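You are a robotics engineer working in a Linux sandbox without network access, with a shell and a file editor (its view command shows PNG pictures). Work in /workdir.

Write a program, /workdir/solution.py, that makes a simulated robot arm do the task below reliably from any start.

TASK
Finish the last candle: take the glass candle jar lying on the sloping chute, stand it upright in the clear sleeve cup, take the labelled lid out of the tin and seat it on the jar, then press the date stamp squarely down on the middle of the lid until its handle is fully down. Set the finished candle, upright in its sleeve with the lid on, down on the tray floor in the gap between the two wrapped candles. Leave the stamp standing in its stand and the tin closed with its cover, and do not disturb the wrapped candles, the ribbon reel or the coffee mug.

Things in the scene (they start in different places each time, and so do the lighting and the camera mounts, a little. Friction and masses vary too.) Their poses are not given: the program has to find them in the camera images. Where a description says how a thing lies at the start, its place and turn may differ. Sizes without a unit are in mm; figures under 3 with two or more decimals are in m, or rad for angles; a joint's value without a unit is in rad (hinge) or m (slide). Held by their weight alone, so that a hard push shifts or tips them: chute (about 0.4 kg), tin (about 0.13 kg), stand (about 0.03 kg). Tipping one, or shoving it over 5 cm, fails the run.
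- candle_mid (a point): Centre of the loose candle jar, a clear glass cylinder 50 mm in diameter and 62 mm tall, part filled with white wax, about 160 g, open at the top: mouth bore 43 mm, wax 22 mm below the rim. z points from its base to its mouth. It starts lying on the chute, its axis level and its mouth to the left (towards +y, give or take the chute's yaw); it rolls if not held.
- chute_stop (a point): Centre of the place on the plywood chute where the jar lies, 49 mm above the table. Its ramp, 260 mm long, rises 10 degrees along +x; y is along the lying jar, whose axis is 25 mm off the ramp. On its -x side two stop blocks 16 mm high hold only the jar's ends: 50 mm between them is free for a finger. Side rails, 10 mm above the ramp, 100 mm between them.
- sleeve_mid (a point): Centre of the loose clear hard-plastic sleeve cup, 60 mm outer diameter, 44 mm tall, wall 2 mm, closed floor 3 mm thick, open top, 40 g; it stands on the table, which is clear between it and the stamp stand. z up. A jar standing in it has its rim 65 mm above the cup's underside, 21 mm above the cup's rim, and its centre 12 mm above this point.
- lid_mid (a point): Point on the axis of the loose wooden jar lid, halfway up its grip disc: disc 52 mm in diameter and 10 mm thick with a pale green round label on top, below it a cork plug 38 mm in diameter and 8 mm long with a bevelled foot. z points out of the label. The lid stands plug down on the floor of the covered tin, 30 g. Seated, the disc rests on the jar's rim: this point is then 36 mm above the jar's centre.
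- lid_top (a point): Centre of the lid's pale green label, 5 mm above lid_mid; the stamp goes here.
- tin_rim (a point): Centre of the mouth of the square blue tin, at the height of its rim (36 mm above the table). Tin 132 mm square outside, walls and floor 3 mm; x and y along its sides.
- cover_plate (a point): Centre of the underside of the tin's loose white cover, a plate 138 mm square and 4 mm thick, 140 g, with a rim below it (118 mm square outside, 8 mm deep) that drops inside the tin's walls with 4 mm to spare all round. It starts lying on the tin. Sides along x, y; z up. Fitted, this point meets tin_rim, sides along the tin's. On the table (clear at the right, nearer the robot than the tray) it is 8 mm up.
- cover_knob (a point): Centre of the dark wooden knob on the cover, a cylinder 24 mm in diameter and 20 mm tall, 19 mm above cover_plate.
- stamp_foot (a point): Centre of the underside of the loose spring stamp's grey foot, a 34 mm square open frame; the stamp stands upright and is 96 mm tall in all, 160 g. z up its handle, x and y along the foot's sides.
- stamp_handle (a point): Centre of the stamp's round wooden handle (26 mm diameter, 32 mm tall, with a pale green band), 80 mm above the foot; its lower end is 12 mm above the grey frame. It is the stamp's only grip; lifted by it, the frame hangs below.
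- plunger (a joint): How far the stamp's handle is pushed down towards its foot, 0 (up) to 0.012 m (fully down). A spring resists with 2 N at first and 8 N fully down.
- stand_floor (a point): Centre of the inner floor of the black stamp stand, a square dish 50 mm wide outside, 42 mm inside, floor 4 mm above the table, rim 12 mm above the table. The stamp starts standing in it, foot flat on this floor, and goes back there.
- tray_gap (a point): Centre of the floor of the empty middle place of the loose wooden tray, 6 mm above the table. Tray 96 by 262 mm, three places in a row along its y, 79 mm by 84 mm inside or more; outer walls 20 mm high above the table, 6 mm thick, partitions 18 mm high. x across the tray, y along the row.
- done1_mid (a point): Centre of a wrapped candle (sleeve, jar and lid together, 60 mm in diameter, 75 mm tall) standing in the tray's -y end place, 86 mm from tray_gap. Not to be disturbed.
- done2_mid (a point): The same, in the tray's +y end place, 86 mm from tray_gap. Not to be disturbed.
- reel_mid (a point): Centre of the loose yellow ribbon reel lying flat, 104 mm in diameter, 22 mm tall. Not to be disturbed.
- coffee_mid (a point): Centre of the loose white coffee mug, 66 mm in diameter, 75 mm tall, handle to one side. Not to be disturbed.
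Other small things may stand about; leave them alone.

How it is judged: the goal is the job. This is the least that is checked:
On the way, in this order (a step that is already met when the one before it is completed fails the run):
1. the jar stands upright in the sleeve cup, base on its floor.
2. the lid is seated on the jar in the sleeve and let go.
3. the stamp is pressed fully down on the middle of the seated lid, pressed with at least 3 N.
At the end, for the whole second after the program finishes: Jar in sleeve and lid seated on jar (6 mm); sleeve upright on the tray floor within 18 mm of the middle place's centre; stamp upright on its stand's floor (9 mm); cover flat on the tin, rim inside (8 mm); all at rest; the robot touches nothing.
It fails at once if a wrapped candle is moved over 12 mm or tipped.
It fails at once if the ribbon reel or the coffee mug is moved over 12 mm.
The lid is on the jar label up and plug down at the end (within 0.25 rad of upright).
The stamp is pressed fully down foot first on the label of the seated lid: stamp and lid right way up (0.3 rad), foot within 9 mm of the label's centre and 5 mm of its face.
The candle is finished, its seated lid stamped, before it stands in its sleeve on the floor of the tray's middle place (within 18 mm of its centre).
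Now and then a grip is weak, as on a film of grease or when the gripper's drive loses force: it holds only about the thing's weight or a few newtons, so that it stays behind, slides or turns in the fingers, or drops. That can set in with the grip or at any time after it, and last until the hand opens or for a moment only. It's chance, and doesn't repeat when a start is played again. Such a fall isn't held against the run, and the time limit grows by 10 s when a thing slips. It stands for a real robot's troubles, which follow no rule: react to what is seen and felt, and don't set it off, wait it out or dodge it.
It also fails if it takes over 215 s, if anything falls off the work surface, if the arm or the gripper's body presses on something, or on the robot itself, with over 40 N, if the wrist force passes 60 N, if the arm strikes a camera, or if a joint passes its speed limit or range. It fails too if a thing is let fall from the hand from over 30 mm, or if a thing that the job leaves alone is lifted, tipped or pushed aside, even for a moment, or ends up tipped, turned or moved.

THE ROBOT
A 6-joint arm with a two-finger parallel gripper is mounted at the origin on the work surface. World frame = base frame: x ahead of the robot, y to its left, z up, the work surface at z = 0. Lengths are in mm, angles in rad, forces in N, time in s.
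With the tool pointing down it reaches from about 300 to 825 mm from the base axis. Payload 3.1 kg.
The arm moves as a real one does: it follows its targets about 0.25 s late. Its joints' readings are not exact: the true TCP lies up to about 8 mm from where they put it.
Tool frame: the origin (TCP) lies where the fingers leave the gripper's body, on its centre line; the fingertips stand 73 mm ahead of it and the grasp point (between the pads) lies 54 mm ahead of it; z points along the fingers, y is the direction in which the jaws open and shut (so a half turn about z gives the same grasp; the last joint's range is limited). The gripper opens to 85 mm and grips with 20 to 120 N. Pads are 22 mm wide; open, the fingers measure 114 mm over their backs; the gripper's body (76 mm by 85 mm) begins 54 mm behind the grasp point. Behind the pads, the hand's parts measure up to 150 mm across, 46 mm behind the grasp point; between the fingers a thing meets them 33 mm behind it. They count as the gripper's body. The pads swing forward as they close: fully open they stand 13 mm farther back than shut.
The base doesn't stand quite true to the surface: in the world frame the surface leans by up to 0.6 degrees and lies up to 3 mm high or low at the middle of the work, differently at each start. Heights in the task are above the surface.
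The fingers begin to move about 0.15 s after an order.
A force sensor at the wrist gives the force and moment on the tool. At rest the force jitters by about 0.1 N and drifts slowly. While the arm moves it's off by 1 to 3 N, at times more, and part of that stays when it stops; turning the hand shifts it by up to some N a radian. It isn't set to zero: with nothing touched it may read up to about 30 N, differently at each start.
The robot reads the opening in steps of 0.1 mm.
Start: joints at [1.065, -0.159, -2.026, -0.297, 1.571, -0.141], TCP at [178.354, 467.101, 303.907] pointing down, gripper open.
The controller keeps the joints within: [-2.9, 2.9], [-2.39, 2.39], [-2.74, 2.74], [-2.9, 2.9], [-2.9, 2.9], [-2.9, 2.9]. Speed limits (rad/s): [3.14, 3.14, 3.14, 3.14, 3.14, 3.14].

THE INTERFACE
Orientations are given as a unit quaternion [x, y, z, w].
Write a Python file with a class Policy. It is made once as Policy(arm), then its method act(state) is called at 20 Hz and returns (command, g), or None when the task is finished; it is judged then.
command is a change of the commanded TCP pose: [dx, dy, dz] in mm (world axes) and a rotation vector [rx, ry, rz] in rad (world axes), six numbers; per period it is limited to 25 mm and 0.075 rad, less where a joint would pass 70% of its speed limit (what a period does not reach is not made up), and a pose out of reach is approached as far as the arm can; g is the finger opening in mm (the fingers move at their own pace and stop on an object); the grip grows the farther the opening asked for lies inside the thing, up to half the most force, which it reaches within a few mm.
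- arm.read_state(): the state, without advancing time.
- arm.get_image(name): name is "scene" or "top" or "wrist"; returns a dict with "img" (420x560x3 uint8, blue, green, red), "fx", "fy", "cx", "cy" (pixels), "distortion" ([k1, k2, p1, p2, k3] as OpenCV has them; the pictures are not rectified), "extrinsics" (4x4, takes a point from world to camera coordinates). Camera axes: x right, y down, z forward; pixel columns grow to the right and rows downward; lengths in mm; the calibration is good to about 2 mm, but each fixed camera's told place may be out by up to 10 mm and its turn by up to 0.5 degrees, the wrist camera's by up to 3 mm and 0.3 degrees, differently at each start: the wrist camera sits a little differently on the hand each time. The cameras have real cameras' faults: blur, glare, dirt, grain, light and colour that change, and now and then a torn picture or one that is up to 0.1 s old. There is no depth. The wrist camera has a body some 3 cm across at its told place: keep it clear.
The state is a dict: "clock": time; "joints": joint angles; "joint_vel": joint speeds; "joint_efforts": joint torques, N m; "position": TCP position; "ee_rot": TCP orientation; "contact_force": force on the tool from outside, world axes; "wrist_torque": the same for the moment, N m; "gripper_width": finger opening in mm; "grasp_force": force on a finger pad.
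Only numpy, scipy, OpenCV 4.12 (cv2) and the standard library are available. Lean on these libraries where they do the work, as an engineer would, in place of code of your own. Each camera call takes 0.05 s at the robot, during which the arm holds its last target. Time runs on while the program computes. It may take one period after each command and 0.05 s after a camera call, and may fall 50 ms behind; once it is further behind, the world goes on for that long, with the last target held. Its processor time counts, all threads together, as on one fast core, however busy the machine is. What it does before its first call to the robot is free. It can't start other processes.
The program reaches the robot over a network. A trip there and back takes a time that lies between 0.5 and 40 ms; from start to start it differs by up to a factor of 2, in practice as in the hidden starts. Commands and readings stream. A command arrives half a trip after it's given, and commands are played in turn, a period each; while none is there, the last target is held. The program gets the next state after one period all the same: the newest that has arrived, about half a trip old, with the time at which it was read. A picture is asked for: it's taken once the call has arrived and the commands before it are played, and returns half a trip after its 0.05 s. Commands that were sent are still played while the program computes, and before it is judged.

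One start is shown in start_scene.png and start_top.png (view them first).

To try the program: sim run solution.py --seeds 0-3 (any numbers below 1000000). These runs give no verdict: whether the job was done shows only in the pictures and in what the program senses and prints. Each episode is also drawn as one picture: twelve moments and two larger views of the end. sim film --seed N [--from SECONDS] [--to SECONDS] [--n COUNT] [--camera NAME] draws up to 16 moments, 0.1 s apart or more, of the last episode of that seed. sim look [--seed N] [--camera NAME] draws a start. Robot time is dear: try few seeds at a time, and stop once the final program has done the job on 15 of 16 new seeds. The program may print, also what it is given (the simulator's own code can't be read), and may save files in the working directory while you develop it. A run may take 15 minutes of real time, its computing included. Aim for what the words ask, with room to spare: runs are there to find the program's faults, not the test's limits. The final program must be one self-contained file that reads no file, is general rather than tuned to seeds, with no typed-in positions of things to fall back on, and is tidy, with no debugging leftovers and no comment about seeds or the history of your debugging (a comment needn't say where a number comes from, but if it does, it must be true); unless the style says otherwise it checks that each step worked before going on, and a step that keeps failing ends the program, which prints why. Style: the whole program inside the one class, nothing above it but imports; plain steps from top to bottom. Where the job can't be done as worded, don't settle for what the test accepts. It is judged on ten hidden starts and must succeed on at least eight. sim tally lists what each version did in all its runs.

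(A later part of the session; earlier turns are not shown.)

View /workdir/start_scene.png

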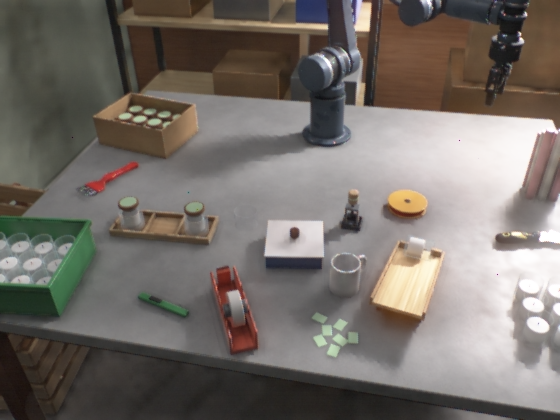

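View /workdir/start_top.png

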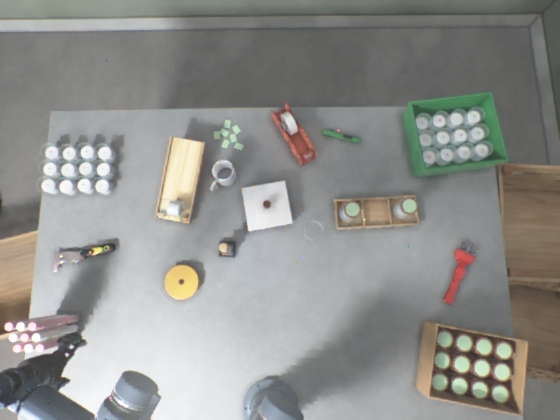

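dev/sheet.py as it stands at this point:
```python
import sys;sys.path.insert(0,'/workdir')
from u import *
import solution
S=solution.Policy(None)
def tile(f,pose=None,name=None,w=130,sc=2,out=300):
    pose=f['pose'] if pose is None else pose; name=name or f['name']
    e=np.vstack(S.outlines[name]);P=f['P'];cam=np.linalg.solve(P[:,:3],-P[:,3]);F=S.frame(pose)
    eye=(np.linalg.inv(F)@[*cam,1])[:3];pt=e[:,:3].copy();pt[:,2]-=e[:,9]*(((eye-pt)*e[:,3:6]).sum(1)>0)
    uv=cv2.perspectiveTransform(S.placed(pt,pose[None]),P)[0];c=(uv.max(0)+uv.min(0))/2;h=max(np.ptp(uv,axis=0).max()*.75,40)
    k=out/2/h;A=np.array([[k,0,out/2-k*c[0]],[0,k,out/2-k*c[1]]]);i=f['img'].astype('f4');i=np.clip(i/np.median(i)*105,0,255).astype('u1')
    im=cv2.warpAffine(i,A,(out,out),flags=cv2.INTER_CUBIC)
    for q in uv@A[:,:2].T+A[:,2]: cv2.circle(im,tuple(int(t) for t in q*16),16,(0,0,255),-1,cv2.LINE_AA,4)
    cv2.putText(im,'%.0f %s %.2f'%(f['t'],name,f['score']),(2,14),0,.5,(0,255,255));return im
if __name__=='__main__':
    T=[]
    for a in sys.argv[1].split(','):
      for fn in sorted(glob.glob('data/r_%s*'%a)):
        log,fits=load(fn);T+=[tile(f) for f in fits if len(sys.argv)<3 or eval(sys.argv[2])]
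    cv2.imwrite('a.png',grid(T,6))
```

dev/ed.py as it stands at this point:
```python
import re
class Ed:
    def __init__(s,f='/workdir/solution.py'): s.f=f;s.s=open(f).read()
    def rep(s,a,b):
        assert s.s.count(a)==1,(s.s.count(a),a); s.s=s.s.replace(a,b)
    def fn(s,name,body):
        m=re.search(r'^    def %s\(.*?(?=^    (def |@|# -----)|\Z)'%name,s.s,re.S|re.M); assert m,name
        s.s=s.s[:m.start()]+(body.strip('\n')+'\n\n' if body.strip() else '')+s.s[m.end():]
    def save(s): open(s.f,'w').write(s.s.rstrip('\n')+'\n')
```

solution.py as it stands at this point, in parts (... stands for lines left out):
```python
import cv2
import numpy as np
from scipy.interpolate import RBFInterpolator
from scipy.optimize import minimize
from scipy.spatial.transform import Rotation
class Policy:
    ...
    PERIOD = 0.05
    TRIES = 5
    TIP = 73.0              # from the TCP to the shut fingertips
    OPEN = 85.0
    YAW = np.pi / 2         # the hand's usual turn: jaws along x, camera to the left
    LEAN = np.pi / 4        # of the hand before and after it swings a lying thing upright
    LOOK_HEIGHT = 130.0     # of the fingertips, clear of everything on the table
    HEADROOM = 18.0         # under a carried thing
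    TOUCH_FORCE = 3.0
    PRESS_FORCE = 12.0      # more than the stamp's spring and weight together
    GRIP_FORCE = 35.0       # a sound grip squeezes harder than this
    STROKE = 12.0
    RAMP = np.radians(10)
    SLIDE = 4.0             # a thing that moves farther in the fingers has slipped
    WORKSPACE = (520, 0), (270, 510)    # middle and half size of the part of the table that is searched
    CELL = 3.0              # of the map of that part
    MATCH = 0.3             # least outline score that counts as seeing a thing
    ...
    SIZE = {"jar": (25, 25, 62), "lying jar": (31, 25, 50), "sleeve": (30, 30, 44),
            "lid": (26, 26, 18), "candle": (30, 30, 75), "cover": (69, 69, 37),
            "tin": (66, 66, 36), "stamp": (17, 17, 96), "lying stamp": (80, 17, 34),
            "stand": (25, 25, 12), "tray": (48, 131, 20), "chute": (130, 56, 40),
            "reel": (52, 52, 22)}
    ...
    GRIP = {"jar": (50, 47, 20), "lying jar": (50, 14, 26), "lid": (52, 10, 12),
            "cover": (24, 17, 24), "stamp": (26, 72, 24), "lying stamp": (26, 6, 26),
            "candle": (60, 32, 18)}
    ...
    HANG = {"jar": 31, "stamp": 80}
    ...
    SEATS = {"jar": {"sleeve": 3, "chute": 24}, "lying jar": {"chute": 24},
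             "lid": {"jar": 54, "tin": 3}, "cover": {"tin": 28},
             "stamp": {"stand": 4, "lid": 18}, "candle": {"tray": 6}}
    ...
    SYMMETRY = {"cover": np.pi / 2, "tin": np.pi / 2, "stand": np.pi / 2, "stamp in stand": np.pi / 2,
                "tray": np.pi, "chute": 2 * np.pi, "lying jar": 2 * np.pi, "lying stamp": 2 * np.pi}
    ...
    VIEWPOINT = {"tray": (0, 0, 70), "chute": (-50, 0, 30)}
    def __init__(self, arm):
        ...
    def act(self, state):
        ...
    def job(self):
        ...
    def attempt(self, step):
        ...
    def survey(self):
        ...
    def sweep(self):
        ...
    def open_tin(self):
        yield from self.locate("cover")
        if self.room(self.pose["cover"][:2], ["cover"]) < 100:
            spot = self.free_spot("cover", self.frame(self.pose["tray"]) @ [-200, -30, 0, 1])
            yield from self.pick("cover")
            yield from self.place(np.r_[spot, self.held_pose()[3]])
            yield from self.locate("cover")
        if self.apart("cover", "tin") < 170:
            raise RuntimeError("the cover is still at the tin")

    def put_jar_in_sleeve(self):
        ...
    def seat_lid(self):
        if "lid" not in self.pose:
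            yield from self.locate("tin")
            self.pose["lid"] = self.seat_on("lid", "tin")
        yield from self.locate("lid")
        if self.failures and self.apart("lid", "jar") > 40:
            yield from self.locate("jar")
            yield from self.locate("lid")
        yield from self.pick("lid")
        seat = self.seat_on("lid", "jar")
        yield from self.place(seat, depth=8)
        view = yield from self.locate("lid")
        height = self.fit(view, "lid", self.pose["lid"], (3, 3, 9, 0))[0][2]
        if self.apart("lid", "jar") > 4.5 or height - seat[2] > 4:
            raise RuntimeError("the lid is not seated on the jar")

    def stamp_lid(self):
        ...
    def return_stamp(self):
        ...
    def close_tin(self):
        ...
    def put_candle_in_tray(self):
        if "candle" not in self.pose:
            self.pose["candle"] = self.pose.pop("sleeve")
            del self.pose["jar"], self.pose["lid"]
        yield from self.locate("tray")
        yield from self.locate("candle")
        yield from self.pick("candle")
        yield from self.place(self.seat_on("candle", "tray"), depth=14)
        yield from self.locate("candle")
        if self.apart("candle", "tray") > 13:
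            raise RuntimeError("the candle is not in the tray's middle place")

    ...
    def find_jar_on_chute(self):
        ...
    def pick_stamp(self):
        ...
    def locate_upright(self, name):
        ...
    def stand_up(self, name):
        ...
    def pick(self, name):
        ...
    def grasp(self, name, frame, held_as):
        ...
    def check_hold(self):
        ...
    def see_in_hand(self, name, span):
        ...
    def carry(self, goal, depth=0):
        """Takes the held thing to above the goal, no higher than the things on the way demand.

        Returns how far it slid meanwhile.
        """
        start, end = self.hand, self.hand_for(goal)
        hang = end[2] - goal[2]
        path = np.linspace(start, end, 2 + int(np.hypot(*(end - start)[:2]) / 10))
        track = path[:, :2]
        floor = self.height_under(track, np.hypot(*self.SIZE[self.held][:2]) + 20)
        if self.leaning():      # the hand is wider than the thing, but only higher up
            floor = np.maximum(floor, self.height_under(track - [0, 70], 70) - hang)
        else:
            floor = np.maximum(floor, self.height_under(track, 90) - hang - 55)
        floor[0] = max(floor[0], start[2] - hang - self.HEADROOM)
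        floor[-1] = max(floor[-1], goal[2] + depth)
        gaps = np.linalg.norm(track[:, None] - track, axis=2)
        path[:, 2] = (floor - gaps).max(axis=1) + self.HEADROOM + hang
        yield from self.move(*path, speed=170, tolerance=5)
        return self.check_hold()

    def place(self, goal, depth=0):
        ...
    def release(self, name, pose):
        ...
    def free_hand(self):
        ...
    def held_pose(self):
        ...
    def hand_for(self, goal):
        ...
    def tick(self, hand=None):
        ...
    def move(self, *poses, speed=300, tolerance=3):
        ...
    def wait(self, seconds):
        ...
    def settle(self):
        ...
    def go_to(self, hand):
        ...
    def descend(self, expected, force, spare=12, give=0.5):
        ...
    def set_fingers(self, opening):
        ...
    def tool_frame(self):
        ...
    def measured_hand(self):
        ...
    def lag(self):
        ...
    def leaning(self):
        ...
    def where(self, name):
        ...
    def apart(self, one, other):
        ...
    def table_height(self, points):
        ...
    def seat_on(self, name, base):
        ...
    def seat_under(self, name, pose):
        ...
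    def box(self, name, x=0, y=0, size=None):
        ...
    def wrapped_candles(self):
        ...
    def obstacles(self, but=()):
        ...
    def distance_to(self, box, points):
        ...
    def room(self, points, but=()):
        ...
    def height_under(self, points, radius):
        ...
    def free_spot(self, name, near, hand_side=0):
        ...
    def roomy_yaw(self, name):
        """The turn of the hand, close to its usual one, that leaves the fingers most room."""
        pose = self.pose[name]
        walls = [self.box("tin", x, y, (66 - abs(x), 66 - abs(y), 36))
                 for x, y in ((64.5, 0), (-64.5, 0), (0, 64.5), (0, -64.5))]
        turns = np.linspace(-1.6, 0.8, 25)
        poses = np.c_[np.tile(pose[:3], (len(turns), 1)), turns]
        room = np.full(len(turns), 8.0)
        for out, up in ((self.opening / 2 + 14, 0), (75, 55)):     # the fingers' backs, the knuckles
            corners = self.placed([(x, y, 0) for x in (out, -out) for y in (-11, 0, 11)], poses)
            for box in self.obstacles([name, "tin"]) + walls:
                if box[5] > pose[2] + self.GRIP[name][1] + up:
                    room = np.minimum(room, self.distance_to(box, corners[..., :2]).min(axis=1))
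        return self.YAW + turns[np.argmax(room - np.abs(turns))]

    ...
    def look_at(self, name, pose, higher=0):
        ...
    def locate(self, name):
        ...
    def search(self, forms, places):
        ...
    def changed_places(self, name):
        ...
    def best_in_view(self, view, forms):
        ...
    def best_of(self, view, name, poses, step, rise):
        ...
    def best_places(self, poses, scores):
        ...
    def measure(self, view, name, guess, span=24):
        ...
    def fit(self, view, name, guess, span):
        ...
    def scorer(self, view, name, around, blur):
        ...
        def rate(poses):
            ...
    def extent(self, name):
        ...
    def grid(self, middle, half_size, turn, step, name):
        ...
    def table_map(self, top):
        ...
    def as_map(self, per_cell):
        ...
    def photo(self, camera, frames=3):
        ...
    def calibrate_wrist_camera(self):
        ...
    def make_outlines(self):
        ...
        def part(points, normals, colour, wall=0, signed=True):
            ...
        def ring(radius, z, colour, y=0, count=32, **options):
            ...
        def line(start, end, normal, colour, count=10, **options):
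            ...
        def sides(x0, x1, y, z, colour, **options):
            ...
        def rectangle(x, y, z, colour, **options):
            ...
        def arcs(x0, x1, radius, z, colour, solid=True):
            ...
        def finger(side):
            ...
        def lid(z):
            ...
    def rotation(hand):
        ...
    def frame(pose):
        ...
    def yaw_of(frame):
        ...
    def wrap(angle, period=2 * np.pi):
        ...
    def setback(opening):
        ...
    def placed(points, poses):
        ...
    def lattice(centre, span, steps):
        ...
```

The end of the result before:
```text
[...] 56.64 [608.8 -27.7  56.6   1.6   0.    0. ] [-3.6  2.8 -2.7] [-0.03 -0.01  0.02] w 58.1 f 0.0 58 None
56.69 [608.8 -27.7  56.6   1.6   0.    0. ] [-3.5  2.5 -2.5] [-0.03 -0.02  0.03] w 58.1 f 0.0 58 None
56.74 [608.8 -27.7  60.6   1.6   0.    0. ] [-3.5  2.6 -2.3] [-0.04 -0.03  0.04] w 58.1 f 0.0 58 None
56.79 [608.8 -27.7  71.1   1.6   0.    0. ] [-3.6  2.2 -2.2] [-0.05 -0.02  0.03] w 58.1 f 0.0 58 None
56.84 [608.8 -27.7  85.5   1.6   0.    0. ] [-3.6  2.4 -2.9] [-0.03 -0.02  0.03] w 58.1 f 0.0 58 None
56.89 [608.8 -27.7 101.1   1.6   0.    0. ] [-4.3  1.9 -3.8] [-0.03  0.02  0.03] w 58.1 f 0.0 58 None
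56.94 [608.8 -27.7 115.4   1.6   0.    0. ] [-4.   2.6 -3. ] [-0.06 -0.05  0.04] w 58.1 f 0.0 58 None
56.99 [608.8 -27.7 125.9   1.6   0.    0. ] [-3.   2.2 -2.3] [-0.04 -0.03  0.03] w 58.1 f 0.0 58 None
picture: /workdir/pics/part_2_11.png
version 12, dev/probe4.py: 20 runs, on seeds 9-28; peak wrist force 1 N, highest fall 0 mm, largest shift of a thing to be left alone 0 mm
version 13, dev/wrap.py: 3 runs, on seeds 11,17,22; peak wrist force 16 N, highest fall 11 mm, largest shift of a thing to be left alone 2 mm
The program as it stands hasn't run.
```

```bash
cd /workdir; sim film --seed 17 --from 0 --to 105 --n 2 --camera top; sim film --seed 22 --from 0 --to 102 --n 2 --camera top; python3 -c "
import cv2,glob
for f in sorted(glob.glob('pics/part_*')): print(f,cv2.imread(f).shape)"; cat dev/d_lid.py dev/drop.py dev/d_jar.py dev/d_stamp.py; sim --help
```

```text
picture: /workdir/pics/part_3_17.png
picture: /workdir/pics/part_4_22.png
pics/part_0_1.png (900, 1200, 3)
pics/part_1_11.png (675, 1200, 3)
pics/part_2_11.png (900, 1200, 3)
pics/part_3_17.png (450, 1200, 3)
pics/part_4_22.png (450, 1200, 3)
import sys; sys.path.insert(0,'/workdir/dev')
import drop, numpy as np
class Policy(drop.Base):
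    plan=['survey','open_tin','put_jar_in_sleeve','seat_lid']
    def when(s): return s.held=='lid' and np.hypot(*(s.held_pose()-s.pose['jar'])[:2])<110
import sys; sys.path.insert(0,'/workdir/dev')
import wrap, numpy as np
class Base(wrap.Policy):
    """opens the fingers once when `when` says so"""
    fired=None
    def act(s,st):
        r=super().act(st)
        if r is None: return r
        if s.fired is None and s.held and s.when(): s.fired=st['clock'];print('DROP %.1f'%s.fired,s.held,s.held_pose())
        if s.fired is not None and st['clock']<s.fired+.45 and s.held: return r[0],s.first_hold[0]+12
        return r
    def job(s):
        s.hand=s.measured_hand();s.home=np.r_[s.hand[:4],0,0]
        try:
            for n in s.plan: yield from s.attempt(getattr(s,n))
            print('done')
        except RuntimeError as w: print('giving up',w)
import sys; sys.path.insert(0,'/workdir/dev')
import drop, numpy as np
class Policy(drop.Base):
    plan=['survey','put_jar_in_sleeve']
    def when(s): return s.hand[5]>.7 and s.distance_to(s.box('chute'),s.held_pose()[:2])>45
import sys; sys.path.insert(0,'/workdir/dev')
import drop, numpy as np
class Policy(drop.Base):
    plan=['survey','test','return_stamp']
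    def test(s):
        if s.fired: return
        yield from s.pick_stamp()
        yield from s.carry(np.r_[s.pose['sleeve'][:2],75,s.held_pose()[3]])
    def when(s): return s.held_pose()[2]>60
usage: sim [-h] {run,look,film,tally} ...

positional arguments:
  {run,look,film,tally}

options:
  -h, --help            show this help message and exit
```

```bash
cd /workdir; python3 -c "
import cv2,numpy as np
o=[]
for f in ['pics/part_3_17.png','pics/part_4_22.png']:
    i=cv2.imread(f).astype('f4');a,b=np.log(i[:,:600]+10),np.log(i[:,600:]+10)
    d=b-a;d-=cv2.GaussianBlur(d,(0,0),15);d=np.clip(128+d*300,0,255)
    o.append(cv2.resize(np.hstack([i[:,600:],d])[60:400],None,fx=1.5,fy=1.5,interpolation=cv2.INTER_CUBIC))
cv2.imwrite('dev/a.png',np.vstack(o))"
```

View /workdir/dev/a.png

```text
[ WARN:0@0.487] global loadsave.cpp:1063 imwrite_ Unsupported depth image for selected encoder is fallbacked to CV_8U.
```

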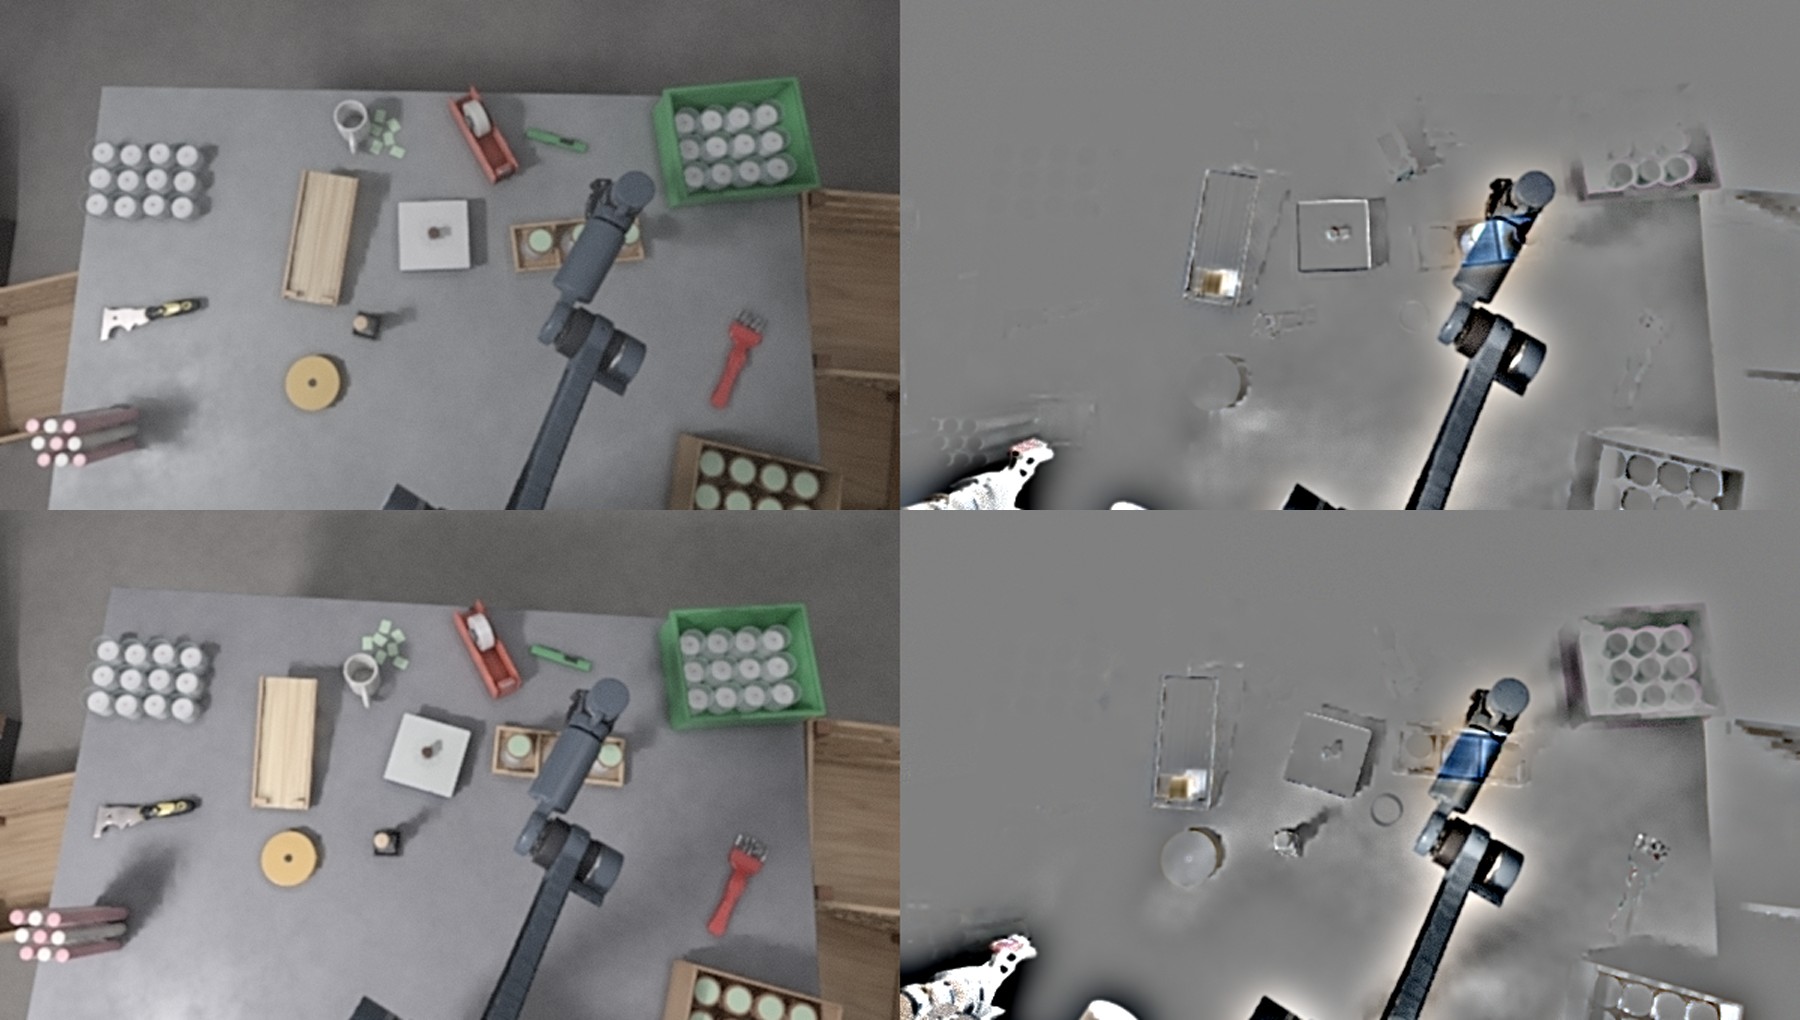

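View /workdir/pics/part_2_11.png

```bash
cd /workdir/dev; cat off.py; python3 - <<'E'
from off import *
for r,f in allfits('r_224108_713'):
    if f['name']=='lid' and not f['held'] and f['pose'][0]>100:
        print('%.1f'%f['t'],f['pose'].round(1),[np.round(x,2) for x in S.fit(V(f),'tin',np.r_[f['pose'][0]-15,-2,-4.5,0],(30,24,0,.25))])
E
```

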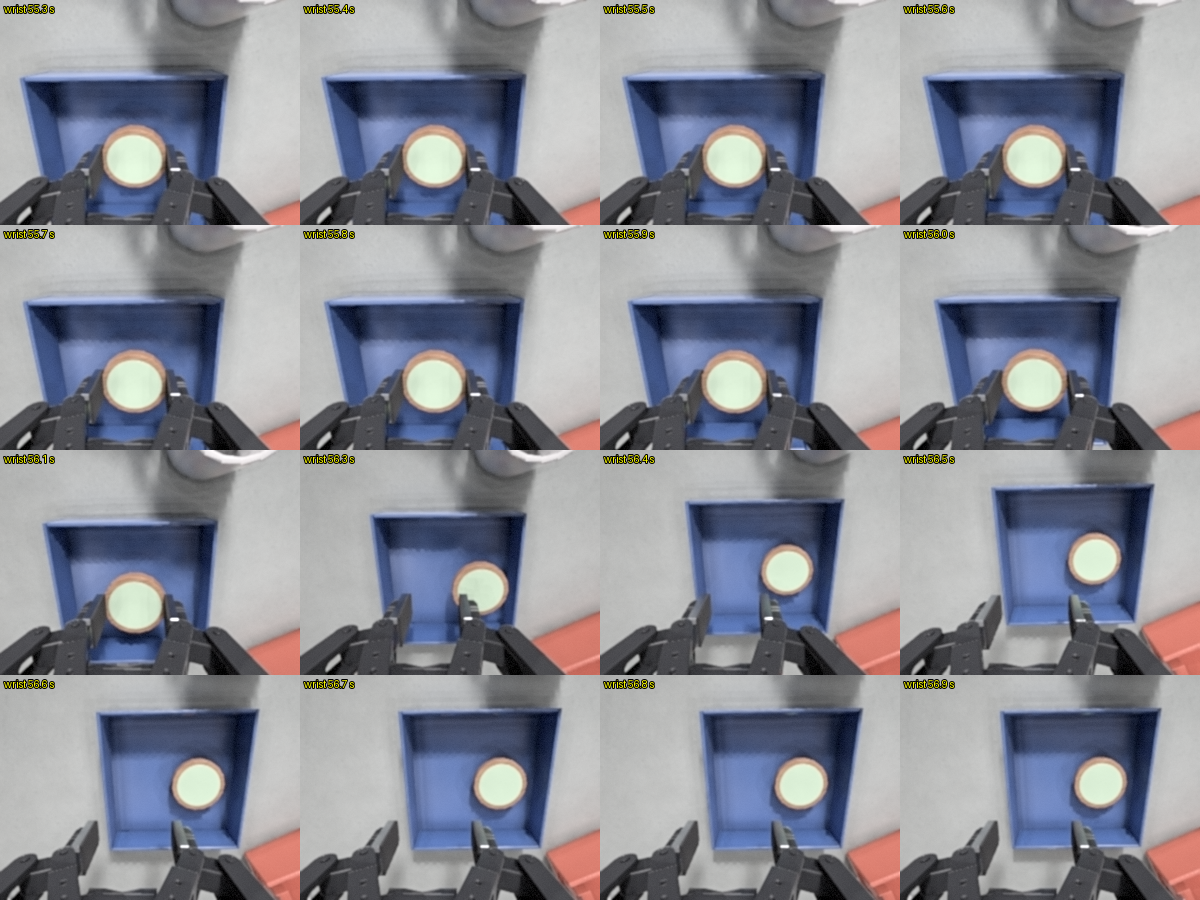

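```text
from sheet import *
def V(f): return np.log(f['img'].astype('f4')+15),f['P']
L=np.ones(3)/3;W=np.array([-1,0,1.]);B=np.array([1.,0,0]);G=np.array([0,1.,-1])
def part(p,n,c,wall=0,signed=1):
    k=len(p);return np.c_[p,np.broadcast_to(n,(k,3)),np.tile(c,(k,1)),np.broadcast_to(wall,k),np.full(k,signed)]
def ring(r,z,c,n=32,**o):
    a=np.arange(n)*2*np.pi/n;d=np.c_[np.cos(a),np.sin(a),0*a];return part(r*d+[0,0,z],d,c,**o)
def line(a,b,n,c,k=10,**o): return part(np.linspace(a,b,k),n,c,**o)
def sides(x0,x1,y,z,c,**o): return np.vstack([line((x0,s*y,z),(x1,s*y,z),(0,s,0),c,**o) for s in(1,-1)])
def rect(x,y,z,c,**o): return np.vstack([sides(-.9*x,.9*x,y,z,c,**o)]+[line((s*x,-.9*y,z),(s*x,.9*y,z),(s,0,0),c,**o) for s in(1,-1)])
def endf(x,r,z,out,c,**o):
    y=np.linspace(-.85,.85,10)*r;up=np.sqrt(r*r-y*y);return part(np.c_[np.full(10,x),y,z+up],(out,0,0),c,wall=2*up,**o)
class Arm:
    def __init__(s,p): s.p=p;s.i=0
    def get_image(s,n): s.i+=1; return s.p[2][s.i%3]
    def read_state(s): return s.p[3]
def p2views():
    out=[]
    for f in sorted(glob.glob('data/p2_*')):
        log,pics=load(f);D={}
        for p in pics:
            if p[1]!='wrist': continue
            S.arm=Arm(p)
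            if p[0]=='fingers': S.calibrate_wrist_camera()
            v=S.photo('wrist');D[p[0]]=dict(img=np.uint8(np.clip(np.exp(v[0])-15,0,255)),P=v[1],guess=p[4],t=0)
        out.append(D)
    return out
def allfits(pat='r_'): return [(fn[7:-4],f) for fn in sorted(glob.glob('data/%s*'%pat)) for f in load(fn)[1]]
52.4 [644.6  -0.4  -1.5   0. ] [array([641.6 ,  -2.05,  -4.5 ,   0.01]), np.float64(0.66)]
58.6 [672.4  -3.8  -3.6   0. ] [array([647.86,  -2.2 ,  -4.5 ,   0.02]), np.float64(0.68)]
59.9 [671.7  -3.5  -1.5   0. ] [array([647.69,  -1.72,  -4.5 ,   0.01]), np.float64(0.67)]
63.5 [672.   -4.   -1.5   0. ] [array([648.  ,  -2.35,  -4.5 ,   0.01]), np.float64(0.67)]
70.5 [681.1  -3.2  -1.9   0. ] [array([657.3 ,  -1.44,  -4.5 ,   0.01]), np.float64(0.68)]
71.8 [680.7  -3.2  -1.5   0. ] [array([656.86,  -1.34,  -4.5 ,   0.01]), np.float64(0.66)]
75.5 [681.   -3.8  -1.5   0. ] [array([657.2 ,  -1.95,  -4.5 ,   0.01]), np.float64(0.67)]
82.5 [690.   -3.3  -2.1   0. ] [array([666.25,  -1.42,  -4.5 ,   0.  ]), np.float64(0.68)]
83.7 [689.5  -2.8  -1.5   0. ] [array([665.93,  -1.06,  -4.5 ,   0.  ]), np.float64(0.66)]
87.5 [689.8  -3.7  -1.5   0. ] [array([666.05,  -1.85,  -4.5 ,   0.  ]), np.float64(0.67)]
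94.4 [698.1  -3.1  -0.7   0. ] [array([675.08,  -1.66,  -4.5 ,  -0.  ]), np.float64(0.67)]
95.7 [697.7  -2.8  -1.5   0. ] [array([674.62,  -0.93,  -4.5 ,  -0.  ]), np.float64(0.67)]
99.5 [698.   -3.9  -1.5   0. ] [array([675.01,  -2.02,  -4.5 ,  -0.  ]), np.float64(0.67)]
```

```bash
cd /workdir/dev; python3 sheet.py 224108 "f['name']=='candle'"; python3 - <<'E'
from off import *
T=[f['img'] for r,f in allfits('r_224108') if f['name']=='candle' and f['held']]
cv2.imwrite('b.png',grid(T[:4],2))
E
```

View /workdir/dev/a.png

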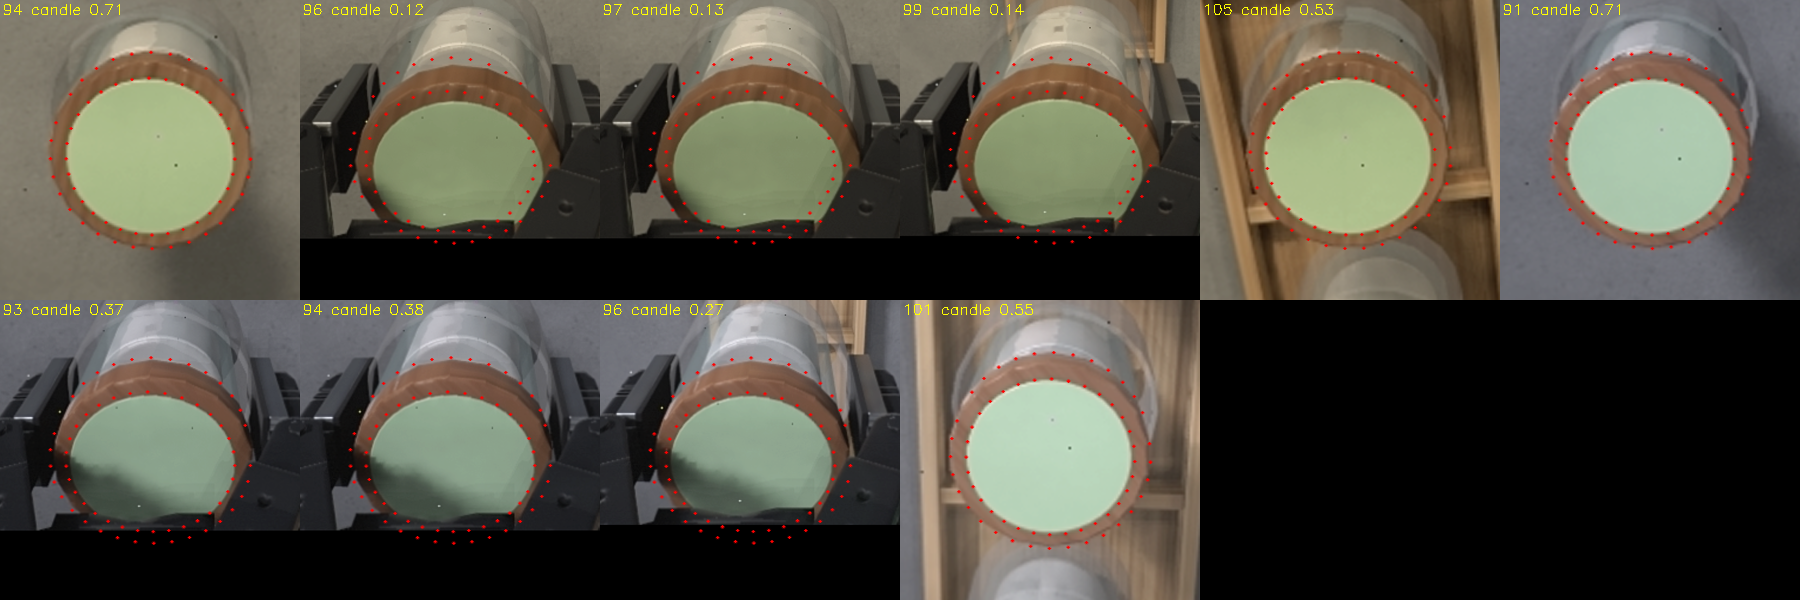

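```bash
cd /workdir/dev; python3 - <<'E'
from off import *
for r,f in allfits('r_22'):
    if f['name']=='candle' and abs(f['pose'][0])<50:
        p,q=S.fit(V(f),'candle',np.zeros(4),(4.5,4.5,24,0));print(r,'%.0f'%f['t'],f['pose'][2].round(1),round(f['score'],2),'|',p.round(1),round(q,2))
E
cat > e.py <<'E'
from ed import *
e=Ed()
e.rep('''        if self.failures and self.apart("lid", "jar") > 40:
            yield from self.locate("jar")
            yield from self.locate("lid")
''','''        if self.failures and self.apart("lid", "jar") > 40:     # a falling lid may have shifted things
            yield from self.locate("jar")
            view = yield from self.locate("lid")
            if self.apart("lid", "tin") < 100:
                self.measure(view, "tin", self.pose["tin"])
''')
e.rep('''        yield from self.locate("cover")
        if self.failures and self.apart("cover", "tin") > 170:
            yield from self.locate("tin")
            yield from self.locate("cover")
''','''        if self.apart("cover", "tin") > 170:
            yield from self.locate("tin")
        yield from self.locate("cover")
''')
e.rep('''        yield from self.place(self.seat_on("candle", "tray"), depth=14)
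''','''        seat = self.seat_on("candle", "tray")
        front = self.frame(seat) @ [-105, 0, 0, 1]      # the low way in, between the wrapped candles
        yield from self.carry(np.r_[front[:3], seat[3]], depth=14)
        yield from self.place(seat, depth=14)
''')
e.rep("np.hypot(*self.SIZE[self.held][:2]) + 20)","self.extent(self.held) + 24)")
e.rep("turns = np.linspace(-1.6, 0.8, 25)","turns = np.linspace(-2.3, 0.8, 32)")
e.rep('''        for out, up in ((self.opening / 2 + 14, 0), (75, 55)):     # the fingers' backs, the knuckles
            corners = self.placed([(x, y, 0) for x in (out, -out) for y in (-11, 0, 11)], poses)
''','''        fingers, knuckles = self.opening / 2 + np.linspace(0, 14, 6), [75]
        for outs, up in ((fingers, 0), (knuckles, 55)):
            points = self.placed([(s * x, y, 0) for s in (1, -1) for x in outs for y in (-11, 0, 11)], poses)
''')
e.rep("self.distance_to(box, corners[..., :2])","self.distance_to(box, points[..., :2])")
e.save()
E
python3 e.py; python3 - <<'E'
from off import *
S.pose={'tin':np.array([648,0,0,0.]),'tray':np.array([570,-350,0,0.]),'chute':np.array([550,250,0,0.])};S.opening=64
for y in range(-36,37,9): 
    o=''
    for x in range(-36,37,9):
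        S.pose['lid']=np.array([648+x,y,3,0.]);o+='%5.1f'%(S.roomy_yaw('lid')-S.YAW)
    print(o)
E
```

```text
222651_701 114 1.7 0.36 | [ 0.3 -1.8 -0.1  0. ] 0.48
222651_701 114 1.7 0.44 | [ 0.3 -1.8 -0.1  0. ] 0.48
222651_701 115 1.6 0.38 | [ 0.3 -1.7 -0.1  0. ] 0.49
222651_701 115 1.6 0.45 | [ 0.3 -1.7 -0.1  0. ] 0.49
222651_701 116 1.5 0.37 | [ 0.2 -1.9 -0.5  0. ] 0.47
222651_701 116 1.5 0.44 | [ 0.2 -1.9 -0.5  0. ] 0.47
222651_702 96 -1.2 0.18 | [ 1.6 -2.1 -1.4  0. ] 0.47
222651_702 96 -1.2 0.47 | [ 1.6 -2.1 -1.4  0. ] 0.47
222651_702 96 -1.4 0.2 | [ 1.4 -2.3 -1.8  0. ] 0.47
222651_702 96 -1.4 0.47 | [ 1.4 -2.3 -1.8  0. ] 0.47
222651_702 98 -0.3 0.2 | [ 0.7 -3.3 -1.7  0. ] 0.47
222651_702 98 -0.3 0.46 | [ 0.7 -3.3 -1.7  0. ] 0.47
224108_712 96 -0.7 0.12 | [ 1.9 -1.9  0.2  0. ] 0.42
224108_712 97 -0.6 0.13 | [ 1.9 -2.   0.1  0. ] 0.43
224108_712 99 0.2 0.14 | [ 1.9 -2.  -0.   0. ] 0.43
224108_714 93 1.3 0.37 | [ 0.2 -2.2 -1.2  0. ] 0.48
224108_714 94 1.4 0.38 | [ 0.2 -2.1 -1.1  0. ] 0.48
224108_714 96 3.1 0.27 | [-0.2 -3.3 -1.   0. ] 0.45
  0.0 -1.6 -1.6  0.0  0.0  0.0 -1.6 -1.6  0.0
  0.0  0.0 -0.6  0.0  0.0  0.0 -0.6  0.0  0.0
  0.0  0.0 -0.8  0.0  0.0  0.0 -0.8  0.0  0.0
 -1.6 -1.6 -1.0  0.0  0.0  0.0 -1.0 -1.6 -1.6
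 -1.4 -1.2 -1.0  0.0  0.0  0.0 -1.0 -1.2 -1.4
 -1.6 -1.6 -1.0  0.0  0.0  0.0 -1.0 -1.6 -1.6
  0.0  0.0 -0.8  0.0  0.0  0.0 -0.8  0.0  0.0
  0.0  0.0 -0.6  0.0  0.0  0.0 -0.6  0.0  0.0
  0.0 -1.6 -1.6  0.0  0.0  0.0 -1.6 -1.6  0.0
```

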